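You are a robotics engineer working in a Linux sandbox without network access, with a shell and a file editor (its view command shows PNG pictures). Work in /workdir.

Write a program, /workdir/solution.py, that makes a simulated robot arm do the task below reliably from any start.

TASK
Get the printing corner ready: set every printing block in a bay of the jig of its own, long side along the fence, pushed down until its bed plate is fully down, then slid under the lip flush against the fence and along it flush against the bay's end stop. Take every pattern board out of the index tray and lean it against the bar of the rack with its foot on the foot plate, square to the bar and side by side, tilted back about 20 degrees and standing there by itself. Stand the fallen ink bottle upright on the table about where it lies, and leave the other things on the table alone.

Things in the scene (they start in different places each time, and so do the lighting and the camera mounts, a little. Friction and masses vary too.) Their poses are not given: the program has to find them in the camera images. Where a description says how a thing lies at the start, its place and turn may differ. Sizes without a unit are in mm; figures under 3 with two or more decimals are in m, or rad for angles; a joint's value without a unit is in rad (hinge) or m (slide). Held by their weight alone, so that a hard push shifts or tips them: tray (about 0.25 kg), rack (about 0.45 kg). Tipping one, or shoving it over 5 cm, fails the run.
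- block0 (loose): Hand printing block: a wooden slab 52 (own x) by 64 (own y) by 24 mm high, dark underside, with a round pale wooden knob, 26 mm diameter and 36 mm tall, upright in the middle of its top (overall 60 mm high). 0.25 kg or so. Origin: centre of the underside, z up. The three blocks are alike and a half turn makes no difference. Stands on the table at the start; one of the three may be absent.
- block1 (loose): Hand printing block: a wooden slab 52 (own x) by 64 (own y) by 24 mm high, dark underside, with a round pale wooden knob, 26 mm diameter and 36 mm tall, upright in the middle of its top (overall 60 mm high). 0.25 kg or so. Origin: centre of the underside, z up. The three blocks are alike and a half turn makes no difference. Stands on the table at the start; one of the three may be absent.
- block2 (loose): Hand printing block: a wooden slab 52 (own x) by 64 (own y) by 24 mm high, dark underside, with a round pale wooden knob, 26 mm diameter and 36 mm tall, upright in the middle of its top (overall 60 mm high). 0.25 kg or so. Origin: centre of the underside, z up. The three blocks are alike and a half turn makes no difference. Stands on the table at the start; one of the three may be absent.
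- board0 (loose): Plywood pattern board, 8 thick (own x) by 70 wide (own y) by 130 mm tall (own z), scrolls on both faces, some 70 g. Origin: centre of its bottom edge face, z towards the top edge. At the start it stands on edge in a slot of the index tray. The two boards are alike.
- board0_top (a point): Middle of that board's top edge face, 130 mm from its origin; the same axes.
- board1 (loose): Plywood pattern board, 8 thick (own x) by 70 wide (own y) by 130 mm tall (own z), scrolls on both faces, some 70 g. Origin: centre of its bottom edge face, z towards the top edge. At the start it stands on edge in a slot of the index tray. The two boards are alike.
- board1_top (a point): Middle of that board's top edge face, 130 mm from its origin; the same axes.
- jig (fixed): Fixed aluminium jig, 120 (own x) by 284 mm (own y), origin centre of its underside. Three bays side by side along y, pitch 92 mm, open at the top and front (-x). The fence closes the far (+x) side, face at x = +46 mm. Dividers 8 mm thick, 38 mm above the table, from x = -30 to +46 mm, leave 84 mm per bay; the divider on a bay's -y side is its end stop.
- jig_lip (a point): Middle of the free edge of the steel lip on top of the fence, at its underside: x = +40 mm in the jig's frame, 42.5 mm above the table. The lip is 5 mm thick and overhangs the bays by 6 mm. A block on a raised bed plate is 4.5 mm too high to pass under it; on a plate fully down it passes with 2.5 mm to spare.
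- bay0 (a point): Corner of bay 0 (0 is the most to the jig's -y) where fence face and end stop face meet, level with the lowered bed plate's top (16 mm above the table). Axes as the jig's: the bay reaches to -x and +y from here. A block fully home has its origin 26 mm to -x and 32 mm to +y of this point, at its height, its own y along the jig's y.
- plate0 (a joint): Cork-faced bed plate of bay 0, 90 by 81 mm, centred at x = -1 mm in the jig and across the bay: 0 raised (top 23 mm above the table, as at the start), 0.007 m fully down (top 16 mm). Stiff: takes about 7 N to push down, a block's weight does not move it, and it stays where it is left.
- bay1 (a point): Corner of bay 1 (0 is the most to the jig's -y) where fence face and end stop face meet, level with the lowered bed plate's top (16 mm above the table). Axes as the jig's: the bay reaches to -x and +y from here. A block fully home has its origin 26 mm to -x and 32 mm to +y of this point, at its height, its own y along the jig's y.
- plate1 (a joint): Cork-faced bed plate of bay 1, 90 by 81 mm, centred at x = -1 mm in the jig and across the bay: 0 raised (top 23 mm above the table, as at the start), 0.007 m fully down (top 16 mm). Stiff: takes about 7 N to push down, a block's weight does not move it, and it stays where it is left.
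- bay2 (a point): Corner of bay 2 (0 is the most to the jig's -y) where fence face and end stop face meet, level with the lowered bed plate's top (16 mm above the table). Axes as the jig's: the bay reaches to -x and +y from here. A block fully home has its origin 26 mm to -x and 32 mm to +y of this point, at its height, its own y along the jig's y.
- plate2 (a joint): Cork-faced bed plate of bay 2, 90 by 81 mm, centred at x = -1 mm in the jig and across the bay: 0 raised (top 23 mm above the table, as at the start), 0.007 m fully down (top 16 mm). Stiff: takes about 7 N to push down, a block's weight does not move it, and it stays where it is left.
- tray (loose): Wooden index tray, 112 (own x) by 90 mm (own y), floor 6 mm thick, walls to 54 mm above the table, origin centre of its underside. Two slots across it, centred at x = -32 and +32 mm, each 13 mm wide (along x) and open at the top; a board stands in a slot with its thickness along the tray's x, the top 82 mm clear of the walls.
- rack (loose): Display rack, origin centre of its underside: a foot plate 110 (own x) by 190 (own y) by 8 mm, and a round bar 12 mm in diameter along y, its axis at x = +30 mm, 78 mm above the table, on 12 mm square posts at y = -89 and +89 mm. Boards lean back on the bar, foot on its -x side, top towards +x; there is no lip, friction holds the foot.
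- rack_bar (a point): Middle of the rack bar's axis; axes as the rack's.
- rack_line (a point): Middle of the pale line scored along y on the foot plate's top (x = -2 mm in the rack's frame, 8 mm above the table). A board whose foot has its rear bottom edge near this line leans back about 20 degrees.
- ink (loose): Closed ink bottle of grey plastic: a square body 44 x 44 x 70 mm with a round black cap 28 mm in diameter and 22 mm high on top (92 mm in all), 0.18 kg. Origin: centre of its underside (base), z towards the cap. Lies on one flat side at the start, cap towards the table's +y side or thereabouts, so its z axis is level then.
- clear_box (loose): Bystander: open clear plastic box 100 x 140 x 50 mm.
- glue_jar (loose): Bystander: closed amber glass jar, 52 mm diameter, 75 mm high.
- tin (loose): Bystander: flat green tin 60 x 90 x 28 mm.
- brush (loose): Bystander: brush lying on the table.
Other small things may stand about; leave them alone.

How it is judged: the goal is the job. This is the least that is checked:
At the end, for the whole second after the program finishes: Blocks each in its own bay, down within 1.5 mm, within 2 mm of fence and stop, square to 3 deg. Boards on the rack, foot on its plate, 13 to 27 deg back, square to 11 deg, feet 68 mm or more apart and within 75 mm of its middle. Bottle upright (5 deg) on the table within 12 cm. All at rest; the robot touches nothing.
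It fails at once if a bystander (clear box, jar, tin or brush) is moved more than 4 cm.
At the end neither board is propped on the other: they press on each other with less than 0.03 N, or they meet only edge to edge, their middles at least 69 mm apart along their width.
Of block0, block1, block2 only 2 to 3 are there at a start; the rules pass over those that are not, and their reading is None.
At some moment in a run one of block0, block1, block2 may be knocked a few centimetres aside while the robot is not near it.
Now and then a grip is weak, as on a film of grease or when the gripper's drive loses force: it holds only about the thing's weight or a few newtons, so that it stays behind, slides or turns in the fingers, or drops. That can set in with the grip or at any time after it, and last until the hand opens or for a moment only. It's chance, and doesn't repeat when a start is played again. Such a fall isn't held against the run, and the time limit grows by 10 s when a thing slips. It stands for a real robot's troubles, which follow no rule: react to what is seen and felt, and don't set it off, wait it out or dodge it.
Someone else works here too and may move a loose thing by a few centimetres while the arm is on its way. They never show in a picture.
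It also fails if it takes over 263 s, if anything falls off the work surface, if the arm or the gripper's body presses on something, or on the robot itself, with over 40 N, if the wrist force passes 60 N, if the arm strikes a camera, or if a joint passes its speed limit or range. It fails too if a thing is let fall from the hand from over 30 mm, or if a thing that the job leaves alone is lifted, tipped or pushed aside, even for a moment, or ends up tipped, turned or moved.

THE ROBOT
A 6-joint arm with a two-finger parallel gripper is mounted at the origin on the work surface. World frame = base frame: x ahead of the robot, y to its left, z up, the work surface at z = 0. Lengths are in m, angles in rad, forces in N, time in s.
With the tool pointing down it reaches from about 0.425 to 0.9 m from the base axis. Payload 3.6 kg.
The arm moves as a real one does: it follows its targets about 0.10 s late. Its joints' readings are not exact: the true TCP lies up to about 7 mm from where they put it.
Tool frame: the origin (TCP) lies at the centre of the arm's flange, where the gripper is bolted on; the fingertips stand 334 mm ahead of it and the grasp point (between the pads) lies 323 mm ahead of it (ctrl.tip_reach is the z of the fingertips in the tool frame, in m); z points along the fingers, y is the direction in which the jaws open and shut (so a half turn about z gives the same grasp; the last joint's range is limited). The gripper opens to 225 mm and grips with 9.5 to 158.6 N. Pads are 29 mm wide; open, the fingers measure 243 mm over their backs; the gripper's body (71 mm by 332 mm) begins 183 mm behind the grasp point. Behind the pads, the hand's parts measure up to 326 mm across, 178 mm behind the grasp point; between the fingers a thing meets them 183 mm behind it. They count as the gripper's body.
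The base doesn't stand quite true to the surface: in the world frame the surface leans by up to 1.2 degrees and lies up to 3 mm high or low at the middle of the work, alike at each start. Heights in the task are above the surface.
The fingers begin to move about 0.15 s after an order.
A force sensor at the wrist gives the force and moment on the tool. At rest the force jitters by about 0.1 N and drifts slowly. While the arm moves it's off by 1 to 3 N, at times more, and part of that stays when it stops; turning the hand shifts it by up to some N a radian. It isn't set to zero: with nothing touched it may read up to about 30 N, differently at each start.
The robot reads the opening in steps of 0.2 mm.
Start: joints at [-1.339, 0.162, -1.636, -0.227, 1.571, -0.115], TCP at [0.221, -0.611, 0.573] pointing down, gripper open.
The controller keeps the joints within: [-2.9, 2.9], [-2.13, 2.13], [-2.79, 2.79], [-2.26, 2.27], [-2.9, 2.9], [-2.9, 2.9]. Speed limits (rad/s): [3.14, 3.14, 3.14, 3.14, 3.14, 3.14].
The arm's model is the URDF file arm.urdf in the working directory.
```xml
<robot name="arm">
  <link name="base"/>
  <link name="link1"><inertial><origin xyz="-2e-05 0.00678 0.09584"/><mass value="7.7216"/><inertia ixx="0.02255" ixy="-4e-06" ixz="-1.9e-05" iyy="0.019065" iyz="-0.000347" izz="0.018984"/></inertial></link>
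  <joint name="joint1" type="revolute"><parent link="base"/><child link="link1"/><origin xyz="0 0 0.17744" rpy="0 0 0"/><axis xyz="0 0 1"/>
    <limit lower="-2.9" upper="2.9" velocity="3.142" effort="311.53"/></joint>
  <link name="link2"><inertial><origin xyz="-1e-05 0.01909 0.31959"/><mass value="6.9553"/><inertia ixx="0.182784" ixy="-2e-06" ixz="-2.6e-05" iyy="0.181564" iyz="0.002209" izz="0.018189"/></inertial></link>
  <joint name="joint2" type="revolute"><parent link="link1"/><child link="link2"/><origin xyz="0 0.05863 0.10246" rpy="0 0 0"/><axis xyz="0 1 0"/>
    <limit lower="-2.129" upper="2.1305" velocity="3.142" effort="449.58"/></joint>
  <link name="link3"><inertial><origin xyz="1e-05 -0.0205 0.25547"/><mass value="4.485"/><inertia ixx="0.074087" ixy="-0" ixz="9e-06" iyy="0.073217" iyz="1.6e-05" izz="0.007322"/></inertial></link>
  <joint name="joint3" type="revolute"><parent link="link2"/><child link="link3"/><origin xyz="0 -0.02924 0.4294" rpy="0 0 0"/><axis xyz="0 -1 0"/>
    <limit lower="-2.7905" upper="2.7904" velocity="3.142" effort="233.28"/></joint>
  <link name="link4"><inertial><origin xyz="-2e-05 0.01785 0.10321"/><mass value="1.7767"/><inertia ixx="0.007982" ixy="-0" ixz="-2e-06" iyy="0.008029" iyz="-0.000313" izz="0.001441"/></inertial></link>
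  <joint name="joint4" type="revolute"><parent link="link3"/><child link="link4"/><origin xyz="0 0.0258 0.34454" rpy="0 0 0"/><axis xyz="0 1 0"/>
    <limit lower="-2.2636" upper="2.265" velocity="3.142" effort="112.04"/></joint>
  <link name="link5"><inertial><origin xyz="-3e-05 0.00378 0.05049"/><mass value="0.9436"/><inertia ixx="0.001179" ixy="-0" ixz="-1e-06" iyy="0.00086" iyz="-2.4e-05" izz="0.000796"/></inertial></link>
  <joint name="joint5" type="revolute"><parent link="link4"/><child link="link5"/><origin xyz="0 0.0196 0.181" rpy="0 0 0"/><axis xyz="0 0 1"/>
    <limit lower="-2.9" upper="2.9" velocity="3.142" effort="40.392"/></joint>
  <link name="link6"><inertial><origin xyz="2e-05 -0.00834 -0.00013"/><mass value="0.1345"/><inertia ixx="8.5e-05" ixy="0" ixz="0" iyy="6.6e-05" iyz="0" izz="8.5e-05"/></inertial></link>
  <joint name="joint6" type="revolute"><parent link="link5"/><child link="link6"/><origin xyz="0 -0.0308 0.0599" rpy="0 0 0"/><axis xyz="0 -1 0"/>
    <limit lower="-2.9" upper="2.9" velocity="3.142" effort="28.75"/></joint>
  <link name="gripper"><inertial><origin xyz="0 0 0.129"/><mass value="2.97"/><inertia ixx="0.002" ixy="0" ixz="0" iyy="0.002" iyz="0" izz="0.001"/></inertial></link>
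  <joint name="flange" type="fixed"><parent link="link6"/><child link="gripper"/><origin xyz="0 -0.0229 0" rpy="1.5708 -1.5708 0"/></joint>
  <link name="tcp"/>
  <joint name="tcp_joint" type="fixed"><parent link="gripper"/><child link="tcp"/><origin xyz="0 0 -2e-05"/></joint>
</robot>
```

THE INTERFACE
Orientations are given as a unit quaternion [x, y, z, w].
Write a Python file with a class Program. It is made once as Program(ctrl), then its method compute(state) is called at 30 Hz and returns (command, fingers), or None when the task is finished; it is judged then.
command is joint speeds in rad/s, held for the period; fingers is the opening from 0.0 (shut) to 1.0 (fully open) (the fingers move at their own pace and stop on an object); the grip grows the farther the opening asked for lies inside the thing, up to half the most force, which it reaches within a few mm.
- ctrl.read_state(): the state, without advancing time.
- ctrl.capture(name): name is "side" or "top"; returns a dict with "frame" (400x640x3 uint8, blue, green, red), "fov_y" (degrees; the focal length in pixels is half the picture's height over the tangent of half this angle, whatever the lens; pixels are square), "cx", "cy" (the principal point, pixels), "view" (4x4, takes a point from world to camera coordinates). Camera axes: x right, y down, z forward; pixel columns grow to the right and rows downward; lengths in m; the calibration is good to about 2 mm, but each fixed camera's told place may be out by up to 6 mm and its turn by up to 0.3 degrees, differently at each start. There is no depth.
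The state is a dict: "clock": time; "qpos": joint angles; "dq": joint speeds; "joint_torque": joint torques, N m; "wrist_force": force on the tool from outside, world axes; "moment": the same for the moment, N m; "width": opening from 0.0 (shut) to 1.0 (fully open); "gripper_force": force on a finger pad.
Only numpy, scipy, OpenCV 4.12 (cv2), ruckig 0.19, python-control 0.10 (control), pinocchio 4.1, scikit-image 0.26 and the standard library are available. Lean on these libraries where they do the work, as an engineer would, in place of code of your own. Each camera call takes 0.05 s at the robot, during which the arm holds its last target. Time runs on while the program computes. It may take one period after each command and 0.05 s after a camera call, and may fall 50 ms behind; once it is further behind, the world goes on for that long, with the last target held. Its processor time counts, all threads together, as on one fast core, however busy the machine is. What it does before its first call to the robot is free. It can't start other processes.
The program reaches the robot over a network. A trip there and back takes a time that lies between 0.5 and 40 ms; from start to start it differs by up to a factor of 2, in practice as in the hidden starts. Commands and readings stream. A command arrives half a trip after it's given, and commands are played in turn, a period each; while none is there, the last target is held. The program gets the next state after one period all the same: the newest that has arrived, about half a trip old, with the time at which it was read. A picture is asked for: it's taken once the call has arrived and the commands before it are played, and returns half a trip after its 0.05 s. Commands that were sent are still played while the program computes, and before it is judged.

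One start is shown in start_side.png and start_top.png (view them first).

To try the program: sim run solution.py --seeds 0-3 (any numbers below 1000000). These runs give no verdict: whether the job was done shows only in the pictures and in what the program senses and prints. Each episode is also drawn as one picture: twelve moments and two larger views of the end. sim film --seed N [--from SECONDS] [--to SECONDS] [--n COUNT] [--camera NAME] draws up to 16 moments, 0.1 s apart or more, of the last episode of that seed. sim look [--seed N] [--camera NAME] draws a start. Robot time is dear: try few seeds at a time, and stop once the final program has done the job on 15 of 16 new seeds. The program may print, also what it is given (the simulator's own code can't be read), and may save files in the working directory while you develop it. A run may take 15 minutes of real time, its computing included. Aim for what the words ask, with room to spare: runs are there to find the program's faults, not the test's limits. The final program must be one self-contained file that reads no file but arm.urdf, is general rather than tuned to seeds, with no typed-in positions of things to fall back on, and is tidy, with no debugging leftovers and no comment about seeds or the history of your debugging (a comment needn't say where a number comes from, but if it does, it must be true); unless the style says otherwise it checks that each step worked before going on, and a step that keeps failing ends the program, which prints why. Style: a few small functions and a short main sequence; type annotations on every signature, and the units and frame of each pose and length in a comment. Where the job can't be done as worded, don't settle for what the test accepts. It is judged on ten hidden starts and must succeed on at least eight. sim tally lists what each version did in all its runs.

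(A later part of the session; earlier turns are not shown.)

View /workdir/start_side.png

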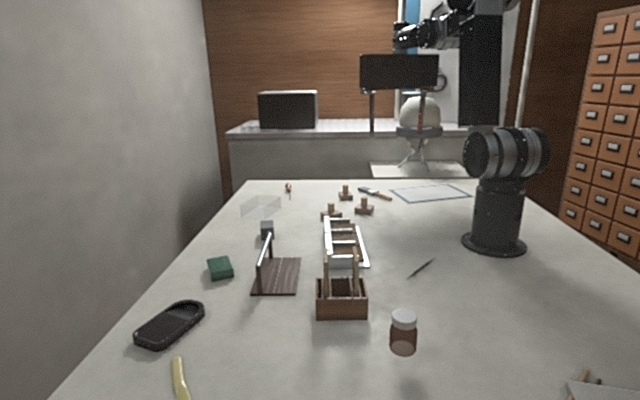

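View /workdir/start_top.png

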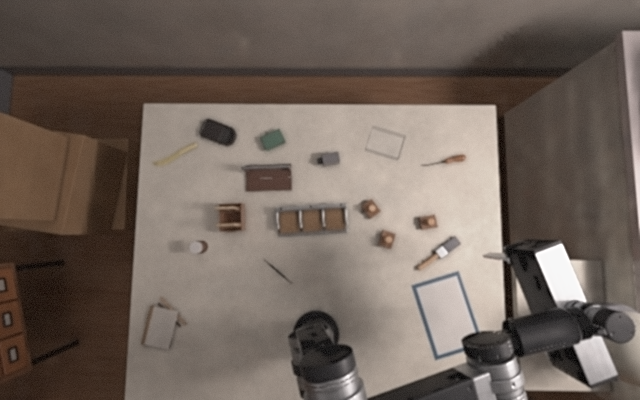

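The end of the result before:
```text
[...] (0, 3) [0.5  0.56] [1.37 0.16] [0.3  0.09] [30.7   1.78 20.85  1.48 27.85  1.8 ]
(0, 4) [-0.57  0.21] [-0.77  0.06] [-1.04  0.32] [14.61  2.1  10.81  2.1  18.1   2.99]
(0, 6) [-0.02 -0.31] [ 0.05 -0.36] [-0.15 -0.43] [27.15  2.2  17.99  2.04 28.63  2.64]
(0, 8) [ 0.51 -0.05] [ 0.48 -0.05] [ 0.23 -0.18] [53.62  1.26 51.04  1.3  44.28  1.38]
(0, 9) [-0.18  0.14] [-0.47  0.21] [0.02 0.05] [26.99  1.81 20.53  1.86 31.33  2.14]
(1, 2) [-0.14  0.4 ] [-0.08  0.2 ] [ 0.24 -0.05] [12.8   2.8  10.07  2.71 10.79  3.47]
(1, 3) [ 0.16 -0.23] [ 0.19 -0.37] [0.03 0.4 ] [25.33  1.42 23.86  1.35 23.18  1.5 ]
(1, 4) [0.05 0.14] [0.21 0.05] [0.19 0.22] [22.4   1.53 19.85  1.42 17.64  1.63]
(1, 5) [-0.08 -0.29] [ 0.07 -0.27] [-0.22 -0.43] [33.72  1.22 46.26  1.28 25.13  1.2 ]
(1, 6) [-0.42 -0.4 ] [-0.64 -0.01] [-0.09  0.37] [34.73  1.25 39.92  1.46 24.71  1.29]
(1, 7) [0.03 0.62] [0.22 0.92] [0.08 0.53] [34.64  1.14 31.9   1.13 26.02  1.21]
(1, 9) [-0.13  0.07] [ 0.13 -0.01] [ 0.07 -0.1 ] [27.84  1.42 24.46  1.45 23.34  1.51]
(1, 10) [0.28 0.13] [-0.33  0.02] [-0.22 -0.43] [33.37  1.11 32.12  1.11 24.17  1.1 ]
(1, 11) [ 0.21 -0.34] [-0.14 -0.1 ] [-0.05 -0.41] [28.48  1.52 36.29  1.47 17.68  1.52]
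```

```bash
cd /workdir; mkdir -p src; cat > src/a_head.py <<'E'
"""Get the printing corner ready: bottle upright, boards on the rack, blocks home in the jig.

Units are m, rad, N and s; picture coordinates are pixels (column, row). A pose is a 4x4 matrix.
Unless a comment names another frame, poses and points are in the table frame: the robot's base
frame, tipped and shifted a little so that z = 0 is the work surface. A hand pose has the tool's
axes and its origin midway between the fingertips.
"""
from __future__ import annotations

from collections.abc import Callable, Generator, Sequence
from dataclasses import dataclass, replace
from typing import Any

import cv2
import numpy as np
import pinocchio as pin
import ruckig
from scipy.optimize import least_squares
from scipy.spatial.transform import Rotation

cv2.setNumThreads(1)

Array = np.ndarray
Vector = Sequence[float] | np.ndarray
Steps = Generator[np.ndarray, None, Any]  # yields one joint target (rad) per control period
DEG = np.pi / 180
X, Y, Z = np.eye(3)


# ------------------------------------------------------------------------------------------ geometry

def shift(x: float = 0.0, y: float = 0.0, z: float = 0.0) -> Array:
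    """Pure translation (m)."""
    pose = np.eye(4)
    pose[:3, 3] = x, y, z
    return pose


def turn(rotvec: Vector) -> Array:
    """Pure rotation (axis times angle, rad)."""
    pose = np.eye(4)
    pose[:3, :3] = pin.exp3(np.asarray(rotvec, float))
    return pose


def swivel(pose: Array, rotvec: Vector) -> Array:
    """The pose turned about its own origin; rotvec (rad) is in table axes."""
    return shift(*pose[:3, 3]) @ turn(rotvec) @ shift(*-pose[:3, 3]) @ pose


def carry(pose: Array, points: Vector) -> Array:
    """Points (m) taken from the pose's own frame to its parent frame."""
    return np.asarray(points) @ pose[:3, :3].T + pose[:3, 3]


def relative(frame: Array, pose: Array) -> Array:
    """The pose expressed in the given frame."""
    return np.linalg.solve(frame, pose)


def heading(vector: Vector) -> float:
    """Direction (rad) of a vector about z."""
    return float(np.arctan2(vector[1], vector[0]))


def wrap(angle: float, period: float = 2 * np.pi) -> float:
    """The equivalent angle (rad) nearest to zero."""
    return (angle + period / 2) % period - period / 2


def apart(a: Array, b: Array) -> float:
    """Level distance (m) between the origins of two poses."""
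    return float(np.linalg.norm(a[:2, 3] - b[:2, 3]))


E
cat > src/b_models.py <<'E'
# -------------------------------------------------------------------------------------------- models

@dataclass(frozen=True)
class Part:
    """A convex piece of a thing, in the thing's own frame (m)."""
    corners: Array
    faces: list[list[int]]
    normals: Array
    colour: Array  # blue, green, red as a share of the table's brightness
    layer: int  # a higher layer hides a lower one


Model = list[Part]


def prism(outline: Vector, z: Vector, colour: Vector, layer: int) -> Part:
    """Upright prism from an anticlockwise outline and a z range, both in mm."""
    n = len(outline)
    corners = np.array([[*point, height] for height in z for point in outline]) / 1000
    faces = [list(range(n))[::-1], list(range(n, 2 * n))]
    faces += [[i, (i + 1) % n, n + (i + 1) % n, n + i] for i in range(n)]
    normals = np.array([np.cross(corners[f[1]] - corners[f[0]], corners[f[2]] - corners[f[1]]) for f in faces])
    return Part(corners, faces, normals / np.linalg.norm(normals, axis=1)[:, None], np.array(colour), layer)


def box(x: Vector, y: Vector, z: Vector, colour: Vector, layer: int = 0) -> Part:
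    """Box from its three ranges in mm."""
    return prism([(x[0], y[0]), (x[1], y[0]), (x[1], y[1]), (x[0], y[1])], z, colour, layer)


def peg(diameter: float, z: Vector, colour: Vector) -> Part:
    """Cylinder on the z axis, as the octagonal prism of equal area; sizes in mm."""
    angles = np.arange(8) * np.pi / 4
    return prism(0.527 * diameter * np.c_[np.cos(angles), np.sin(angles)], z, colour, 0)


SLAB, KNOB, PLYWOOD = (0.42, 0.50, 0.66), (0.68, 0.83, 1.00), (0.75, 0.92, 1.03)
CORK, METAL = (0.50, 0.65, 0.84), (0.95, 0.95, 0.95)
TRAY_WOOD, RACK_WOOD = (0.24, 0.31, 0.45), (0.36, 0.38, 0.48)
GREY, BLACK, RED = (0.58, 0.56, 0.54), (0.18, 0.18, 0.18), (0.25, 0.25, 0.60)

BAY_CENTRES = (-92, 0, 92)  # mm along the jig's y
BLOCK = [box((-26, 26), (-32, 32), (0, 24), SLAB), peg(26, (24, 60), KNOB)]
BOARD = [box((-4, 4), (-35, 35), (0, 130), PLYWOOD)]
BOARD_ABOVE_TRAY = [box((-4, 4), (-35, 35), (48, 130), PLYWOOD)]
BOTTLE = [box((-22, 22), (-22, 22), (0, 70), GREY), peg(28, (70, 92), BLACK)]
JIG = [box((-60, 60), (-142, 142), (0, 8), METAL),
       *(box((-46, 44), (y - 40.5, y + 40.5), (17, 23), CORK, 1) for y in BAY_CENTRES),
       *(box((-30, 46), (y - 4, y + 4), (23, 38), METAL, 2) for y in (-138, -46, 46, 138)),
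       box((46, 60), (-142, 142), (23, 42.5), GREY, 3), box((40, 60), (-142, 142), (42.5, 47.5), METAL, 4)]
RACK = [box((-55, 55), (-95, 95), (0, 8), RACK_WOOD),
        *(box((24, 36), (y - 6, y + 6), (8, 73), RACK_WOOD, 1) for y in (-89, 89)),
        box((25, 35), (-95, 95), (73, 83), METAL, 2)]
TRAY = [box((-56, 56), (-45, 45), (0, 54), TRAY_WOOD)]


def tray_with_boards(slots: Sequence[float]) -> Model:
    """The tray with a board in each of the given slots (m along the tray's x)."""
    return TRAY + [box((1000 * x - 4, 1000 * x + 4), (-35, 35), (54, 136), PLYWOOD, 1) for x in slots]


E
cat > src/c_vision.py <<'E'
# -------------------------------------------------------------------------------------------- vision

# From white-balanced blue, green, red to brightness, warmth and greenness. Hue is stressed because
# shadows hardly change it.
FEATURES = np.array([[1 / 3, 1 / 3, 1 / 3], [-1.5, 0, 1.5], [-1, 2, -1]], np.float32)
BLUR = {"top": 1.0, "side": 0.6}  # px
OVERSAMPLE = 4
# A freedom is a small step (m, rad) that a fit may take: a shift and a turn, in table axes.
ON_TABLE = np.array([[0.002, 0, 0, 0, 0, 0], [0, 0.002, 0, 0, 0, 0], [0, 0, 0, 0, 0, 0.03]])


@dataclass(frozen=True)
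class View:
    """One picture and the camera that took it."""
    name: str
    image: Array  # FEATURES per pixel; the table's brightness is about 1
    focal: float  # px
    centre: Array  # px
    camera: Array  # takes points from the table frame to the camera's
    clear: Array  # per pixel: 0 where something known is in the way, else 1

    @property
    def eye(self) -> Array:
        """Where the camera is (m)."""
        return -self.camera[:3, 3] @ self.camera[:3, :3]

    def project(self, points: Vector) -> Array:
        """Pixels at which points (m) appear."""
        seen = carry(self.camera, points)
        return self.focal * seen[..., :2] / np.maximum(seen[..., 2:], 0.05) + self.centre

    def ground(self, pixel: Vector, height: float) -> Array:
        """The point (m) at the given height (m) that appears at a pixel."""
        ray = np.append((pixel - self.centre) / self.focal, 1) @ self.camera[:3, :3]
        return self.eye + ray * (height - self.eye[2]) / ray[2]

    def window(self, points: Array, margin: int) -> tuple[slice, slice]:
        """Rows and columns around the points (m), with a margin (px), cut to the picture."""
        pixels, size = self.project(points), np.array(self.clear.shape[::-1])
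        low = np.clip(np.floor(pixels.min(0)).astype(int) - margin, 0, size - 2)
        high = np.clip(np.ceil(pixels.max(0)).astype(int) + margin + 1, low + 2, size)
        return slice(low[1], high[1]), slice(low[0], high[0])

    def behind(self, solids: Sequence[Array]) -> View:
        """The view without the pixels covered by convex solids (arrays of corners, m)."""
        clear = np.ones_like(self.clear)
        for solid in solids:
            cv2.fillConvexPoly(clear, cv2.convexHull(self.project(solid).round().astype(np.int32)), 0)
        return replace(self, clear=self.clear * cv2.erode(clear, np.ones((3, 3))))


@dataclass(frozen=True)
class Sighting:
    """A fitted pose and how well the model matches the picture there (1 is perfect)."""
    pose: Array
    score: float


def to_features(frame: Array, table_pixels: Array) -> Array:
    """FEATURES of a picture, white-balanced on pixels that mostly show bare table."""
    columns, rows = np.clip(table_pixels.astype(int), 0, np.array(frame.shape[1::-1]) - 1).T
    return cv2.transform(frame, FEATURES / np.median(frame[rows, columns], axis=0))


def solids(model: Model, pose: Array) -> list[Array]:
    """Corners (m) of each part of a model at a pose."""
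    return [carry(pose, part.corners) for part in model]


def render(model: Model, pose: Array, view: View, window: tuple[slice, slice]) -> Array:
    """Share of each pixel of the window that each face covers: rows x columns x faces."""
    rows, columns = (s.stop - s.start for s in window)
    labels = np.zeros((rows * OVERSAMPLE, columns * OVERSAMPLE), np.uint8)
    eye = (view.eye - pose[:3, 3]) @ pose[:3, :3]
    first = np.cumsum([1] + [len(part.faces) for part in model])
    order = sorted(zip(first, model), key=lambda p: (p[1].layer, -np.linalg.norm(p[1].corners.mean(0) - eye)))
    for label, part in order:
        pixels = view.project(carry(pose, part.corners)) - (window[1].start, window[0].start)
        fixed_point = (((pixels + 0.5) * OVERSAMPLE - 0.5) * 16).round().astype(np.int32)
        for i, face in enumerate(part.faces):
            if part.normals[i] @ (eye - part.corners[face[0]]) > 0:
                cv2.fillConvexPoly(labels, fixed_point[face], int(label + i), shift=4)
    cell = np.add.outer(np.arange(rows).repeat(OVERSAMPLE) * columns, np.arange(columns).repeat(OVERSAMPLE))
    counts = np.bincount((cell * first[-1] + labels).ravel(), minlength=rows * columns * first[-1])
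    return counts.reshape(rows, columns, -1)[..., 1:].astype(np.float32) / OVERSAMPLE ** 2


def soften(image: Array, sigma: float) -> Array:
    """Gaussian blur (sigma in px)."""
    return cv2.GaussianBlur(image, (0, 0), sigma)


def face_colours(model: Model, pose: Array) -> Array:
    """Expected FEATURES of each face, lit from above."""
    colours = [np.outer(0.7 + 0.3 * part.normals @ pose[2, :3], part.colour) for part in model]
    return (np.vstack(colours) @ FEATURES.T).astype(np.float32)


def template(model: Model, pose: Array, view: View) -> tuple[Array, Array, tuple[slice, slice]]:
    """The model's expected look on bare table, the pixels on or next to it, and their window."""
    window = view.window(np.vstack(solids(model, pose)), 3)
    cover = render(model, pose, view, window)
    look = soften(cover @ (face_colours(model, pose) - np.float32(X)), BLUR[view.name]) + np.float32(X)
    return look, (soften(cover.sum(2), 1.5) > 0.03).astype(np.float32), window


def likeness(model: Model, pose: Array, view: View) -> float:
    """Correlation of the picture with the model's expected look, marked down where contrast is lacking."""
    look, near, window = template(model, pose, view)
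    use = near * view.clear[window] > 0
    if use.sum() < 0.3 * near.sum() + 4:
        return 0.0
    expected, seen = look[use], view.image[window][use]
    seen = seen * expected[:, 0].mean() / seen[:, 0].mean()
    expected, seen = (a - expected[:, 0].mean() * X for a in (expected, seen))
    spread = np.linalg.norm(expected)
    return float(np.sum(expected * seen) / spread / max(np.linalg.norm(seen), 0.7 * spread))


def nudge(pose: Array, step: Array) -> Array:
    """The pose after a step: a shift (m) and a turn (rad) about its origin, in table axes."""
    return shift(*step[:3]) @ swivel(pose, step[3:])


def normal_equations(model: Model, pose: Array, view: View, freedoms: Array) -> tuple[Array, Array]:
    """Gauss-Newton terms for the freedoms, with the faces' colours fitted and eliminated."""
    window, blur = view.window(np.vstack(solids(model, pose)), 5), BLUR[view.name]
    image, clear = view.image[window], view.clear[window]
    cover = render(model, pose, view, window)
    shown = cover.any(axis=(0, 1))
    cover = soften(cover[..., shown], blur).reshape(*clear.shape, -1)
    inside = cover.sum(2)
    outside = (inside < 0.05) * clear + np.float32(1e-6)
    backdrop = soften(image * outside[..., None], 1.2) / soften(outside, 1.2)[..., None]
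    use = (inside > 0.02) & (clear > 0)
    cover, backdrop = cover[use], backdrop[use]
    wanted = image[use] - (1 - inside[use, None]) * backdrop
    colours = face_colours(model, pose)
    colours *= (wanted[:, 0].sum() + 1) / ((cover @ colours[shown, 0]).sum() + 1)
    error = wanted - cover @ colours[shown]
    weight = np.ones((len(cover), 1), np.float32)
    for _ in range(2):
        gram = cover.T @ (weight * cover) + 0.3 * np.eye(cover.shape[1])
        tint = np.linalg.solve(gram, cover.T @ (weight * error))
        residual = error - cover @ tint
        used_weight, weight = weight, 1 / (1 + np.sum(residual ** 2, 1, keepdims=True) / 0.2 ** 2)
    colours[shown] += tint
    paint = np.c_[colours, np.ones(len(colours))].astype(np.float32)
    slopes = []
    for step in freedoms:
        ahead, back = (render(model, nudge(pose, sign * step), view, window) for sign in (1, -1))
        change = soften((ahead - back) @ paint / 2, blur)[use]
        slopes.append(change[:, :3] - change[:, 3:] * backdrop)
    slopes = np.array(slopes)
    unexplained = slopes - cover @ np.linalg.solve(gram, cover.T @ (used_weight * slopes))
    weighted = (used_weight * slopes).reshape(len(freedoms), -1)
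    return weighted @ unexplained.reshape(len(freedoms), -1).T, weighted @ residual.ravel()


def refine(model: Model, pose: Array, views: Sequence[View], freedoms: Array = ON_TABLE) -> Sighting:
    """Fit a roughly known pose to the pictures, moving it only along the freedoms."""
    for _ in range(10):
        terms = [normal_equations(model, pose, view, freedoms) for view in views]
        steps = np.linalg.solve(sum(t[0] for t in terms) + 1e-3 * np.eye(len(freedoms)), sum(t[1] for t in terms))
        pose = nudge(pose, np.clip(1.3 * steps, -2, 2) @ freedoms)
        if np.abs(steps).max() < 0.06:
            break
    return Sighting(pose, likeness(model, pose, views[0]))


def search(model: Model, guesses: Sequence[Array], view: View, radius: float, count: int) -> list[Array]:
    """Rough poses of the best matches: each guess is slid level by up to about radius (m)."""
    peaks = []
    for guess in guesses:
        look, _, window = template(model, guess, view)
        corners = np.vstack(solids(model, guess))
        area = view.window(np.vstack([corners + radius * (X + Y), corners - radius * (X + Y)]), 4)
        match = cv2.matchTemplate(view.image[area], look, cv2.TM_CCOEFF_NORMED)
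        middle = corners.mean(0)
        for _ in range(count):
            _, score, _, at = cv2.minMaxLoc(match)
            cv2.circle(match, at, 8, -1, -1)
            slid = np.add(at, (area[1].start - window[1].start, area[0].start - window[0].start))
            peaks.append((score, shift(*view.ground(view.project(middle) + slid, middle[2]) - middle) @ guess))
    return [pose for _, pose in sorted(peaks, key=lambda peak: -peak[0])]


def spun(pose: Array, span: float, pitch: float) -> list[Array]:
    """The pose turned about the vertical, every pitch (rad) across a span (rad)."""
    return [swivel(pose, Z * angle) for angle in np.arange(-span / 2, span / 2, pitch)]


def middle(model: Model, pose: Array) -> Array:
    """Centre (m) of a model's first part."""
    return carry(pose, model[0].corners.mean(0))


def find(model: Model, guesses: Sequence[Array], views: Sequence[View], radius: float, count: int) -> list[Sighting]:
    """Up to count separate sightings of a model within about radius (m) of the guesses, best first."""
    rough = search(model, guesses, views[0], radius, 3)[:25 * (count + 1)]
    rough = sorted((Sighting(pose, likeness(model, pose, views[0])) for pose in rough), key=lambda s: -s.score)
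    found = []
    while rough and len(found) < count and rough[0].score > 0.5:
        found.append(refine(model, rough[0].pose, views))
        taken = middle(model, rough[0].pose)
        rough = [s for s in rough if np.linalg.norm(middle(model, s.pose) - taken) > 0.045]
    return sorted(found, key=lambda s: -s.score)


E
cat > dev.py <<'E'
import os; os.environ['OPENBLAS_NUM_THREADS']='1'
import pickle,time,glob
exec(''.join(open(f).read() for f in sorted(glob.glob('src/*.py'))))
np.set_printoptions(precision=2,suppress=True,linewidth=190)
def mkview(name,cs,T=shift(0,0,-.002)):
    c=cs[0];fr=np.mean([x['frame'] for x in cs],0).astype('f')
    v=View(name,fr,200/np.tan(np.radians(c['fov_y']/2)),np.array([c['cx'],c['cy']]),c['view']@T,np.ones((400,640),'f'))
    g=np.mgrid[.3:.9:20j,-.5:.5:30j,0:1].reshape(3,-1).T
    return replace(v,image=to_features(fr,v.project(g)))
def toimg(v): return np.clip(cv2.transform(v.image,np.linalg.inv(FEATURES))*170,0,255).astype(np.uint8)
def overlay(v,model,pose,size=240,txt='',px=None):
    pts=np.vstack(solids(model,pose));u=v.project(pts);c=(u.min(0)+u.max(0))/2;k=size/(px or (np.ptp(u,axis=0).max()+16))
    M=np.array([[k,0,size/2-k*c[0]],[0,k,size/2-k*c[1]]]);im=toimg(v);im[v.clear==0,0]=200;im=cv2.warpAffine(im,M,(size,size),flags=cv2.INTER_CUBIC)
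    eye=(v.eye-pose[:3,3])@pose[:3,:3]
    for p in model:
        q=((v.project(carry(pose,p.corners))@M[:,:2].T+M[:,2])*16).astype(np.int32)
        for i,f in enumerate(p.faces):
            if p.normals[i]@(eye-p.corners[f[0]])>0 and (len(p.faces)<8 or i<2): cv2.polylines(im,[q[f]],True,(0,255,0),1,cv2.LINE_8,4)
    cv2.putText(im,txt,(2,14),0,.5,(255,0,0),1,cv2.LINE_AA);return im
def sheet(ims,n,fn):
    ims=ims+[ims[0]*0]*(-len(ims)%n);cv2.imwrite(fn,np.vstack([np.hstack(ims[i:i+n]) for i in range(0,len(ims),n)]))
E
cat > t1.py <<'E'
from dev import *
I={k:[] for k in 'jig rack tray bot blk'.split()}
tiles=[shift(.55,y) for y in(-.35,0,.35)]
LY=shift(0,0,.022)@turn(-X*np.pi/2)
for s in range(24):
    d=pickle.load(open(f'data/s{s}.pkl','rb'));top,side=mkview('top',d['top']),mkview('side',d['side']);o=[]
    for k,m,g,n in(('jig',JIG,[p for t in tiles for p in spun(t,90*DEG,7.5*DEG)],1),('rack',RACK,[p for t in tiles for p in spun(t,120*DEG,10*DEG)],2),('tray',tray_with_boards([-.032,.032]),[p for t in tiles for p in spun(t,np.pi,10*DEG)],2),('bot',BOTTLE,[p for t in tiles for p in spun(t@LY,np.pi,15*DEG)],2),('blk',BLOCK,[p for t in tiles for p in spun(t,np.pi,15*DEG)],4)):
        t=time.time();f=find(m,g,[top],.27,n);o.append(f'{k} {time.time()-t:.2f}s '+' '.join('%.2f'%x.score for x in f))
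        for x in f[:3 if k=='blk' else 1]: I[k].append(overlay(top,m,x.pose,160 if k=='blk' else 300,f'{s} {x.score:.2f}'))
        if k!='blk': top=top.behind(solids(m,f[0].pose))
    print(s,' | '.join(o))
for k in I: sheet(I[k],12 if k=='blk' else 6,f'pics/o_{k}.png')
E
python t1.py
```

View /workdir/pics/o_blk.png

View /workdir/pics/o_bot.png

View /workdir/pics/o_tray.png

View /workdir/pics/o_jig.png

```text
0 jig 0.30s 0.83 | rack 0.27s 0.96 0.65 | tray 0.25s 0.87 | bot 0.17s 0.88 0.65 | blk 0.19s 0.87 0.85 0.57
1 jig 0.28s 0.88 | rack 0.24s 0.92 0.65 | tray 0.24s 0.88 | bot 0.17s 0.69 0.67 | blk 0.19s 0.90 0.90 0.67
2 jig 0.27s 0.86 | rack 0.24s 0.96 0.67 | tray 0.25s 0.91 | bot 0.17s 0.90 0.52 | blk 0.18s 0.88 0.88 0.62
3 jig 0.32s 0.86 | rack 0.25s 0.93 0.67 | tray 0.25s 0.86 | bot 0.17s 0.82 0.45 | blk 0.20s 0.84 0.83 0.82
4 jig 0.27s 0.81 | rack 0.24s 0.93 0.66 | tray 0.24s 0.86 | bot 0.18s 0.80 0.51 | blk 0.17s 0.89 0.87 0.52
5 jig 0.29s 0.88 | rack 0.23s 0.94 0.65 | tray 0.25s 0.83 | bot 0.17s 0.94 0.69 | blk 0.18s 0.94 0.91 0.88
6 jig 0.28s 0.85 | rack 0.25s 0.95 0.64 | tray 0.24s 0.85 | bot 0.17s 0.74 0.54 | blk 0.17s 0.90 0.85 0.84
7 jig 0.27s 0.83 | rack 0.24s 0.96 0.66 | tray 0.25s 0.84 | bot 0.17s 0.91 0.64 | blk 0.19s 0.87 0.87 0.86
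8 jig 0.27s 0.78 | rack 0.24s 0.96 0.67 | tray 0.24s 0.86 | bot 0.17s 0.84 0.56 | blk 0.18s 0.86 0.84 0.51
9 jig 0.26s 0.93 | rack 0.23s 0.97 0.63 | tray 0.23s 0.90 | bot 0.16s 0.86 0.47 | blk 0.18s 0.92 0.89 0.63
10 jig 0.27s 0.85 | rack 0.24s 0.94 0.68 | tray 0.24s 0.83 | bot 0.16s 0.74 0.55 | blk 0.18s 0.89 0.88 0.88
11 jig 0.26s 0.81 | rack 0.24s 0.96 0.66 | tray 0.24s 0.91 | bot 0.17s 0.88 0.64 | blk 0.18s 0.86 0.86 0.60
12 jig 0.26s 0.88 | rack 0.24s 0.93 0.64 | tray 0.24s 0.85 | bot 0.18s 0.82 0.53 | blk 0.20s 0.92 0.92 0.85
13 jig 0.29s 0.93 | rack 0.24s 0.96 0.66 | tray 0.25s 0.83 | bot 0.17s 0.86 0.53 | blk 0.17s 0.92 0.91 0.89
14 jig 0.28s 0.93 | rack 0.24s 0.95 0.66 | tray 0.25s 0.90 | bot 0.17s 0.89 0.60 | blk 0.18s 0.94 0.90 0.88 0.51
15 jig 0.26s 0.94 | rack 0.24s 0.97 0.66 | tray 0.24s 0.81 | bot 0.17s 0.82 0.28 | blk 0.19s 0.95 0.93 0.57
16 jig 0.29s 0.88 | rack 0.23s 0.95 0.66 | tray 0.24s 0.91 | bot 0.16s 0.84 0.45 | blk 0.17s 0.94 0.92 0.68
17 jig 0.28s 0.87 | rack 0.25s 0.95 0.67 | tray 0.26s 0.76 | bot 0.16s 0.91 0.60 | blk 0.19s 0.88 0.86 0.85
18 jig 0.26s 0.86 | rack 0.24s 0.94 0.66 | tray 0.25s 0.84 | bot 0.17s 0.91 0.61 | blk 0.18s 0.88 0.86 0.61
19 jig 0.28s 0.84 | rack 0.25s 0.96 0.64 | tray 0.24s 0.77 | bot 0.16s 0.91 0.57 | blk 0.19s 0.89 0.89 0.54
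20 jig 0.32s 0.84 | rack 0.24s 0.94 0.66 | tray 0.25s 0.87 | bot 0.18s 0.87 0.63 | blk 0.17s 0.85 0.71
21 jig 0.28s 0.87 | rack 0.24s 0.96 0.63 | tray 0.25s 0.73 | bot 0.17s 0.88 0.45 | blk 0.18s 0.89 0.89 0.88
22 jig 0.28s 0.83 | rack 0.24s 0.96 0.64 | tray 0.25s 0.87 | bot 0.18s 0.78 0.65 | blk 0.19s 0.88 0.88 0.55
23 jig 0.26s 0.85 | rack 0.25s 0.95 0.65 | tray 0.24s 0.85 | bot 0.18s 0.87 0.58 | blk 0.19s 0.88 0.88 0.85
```

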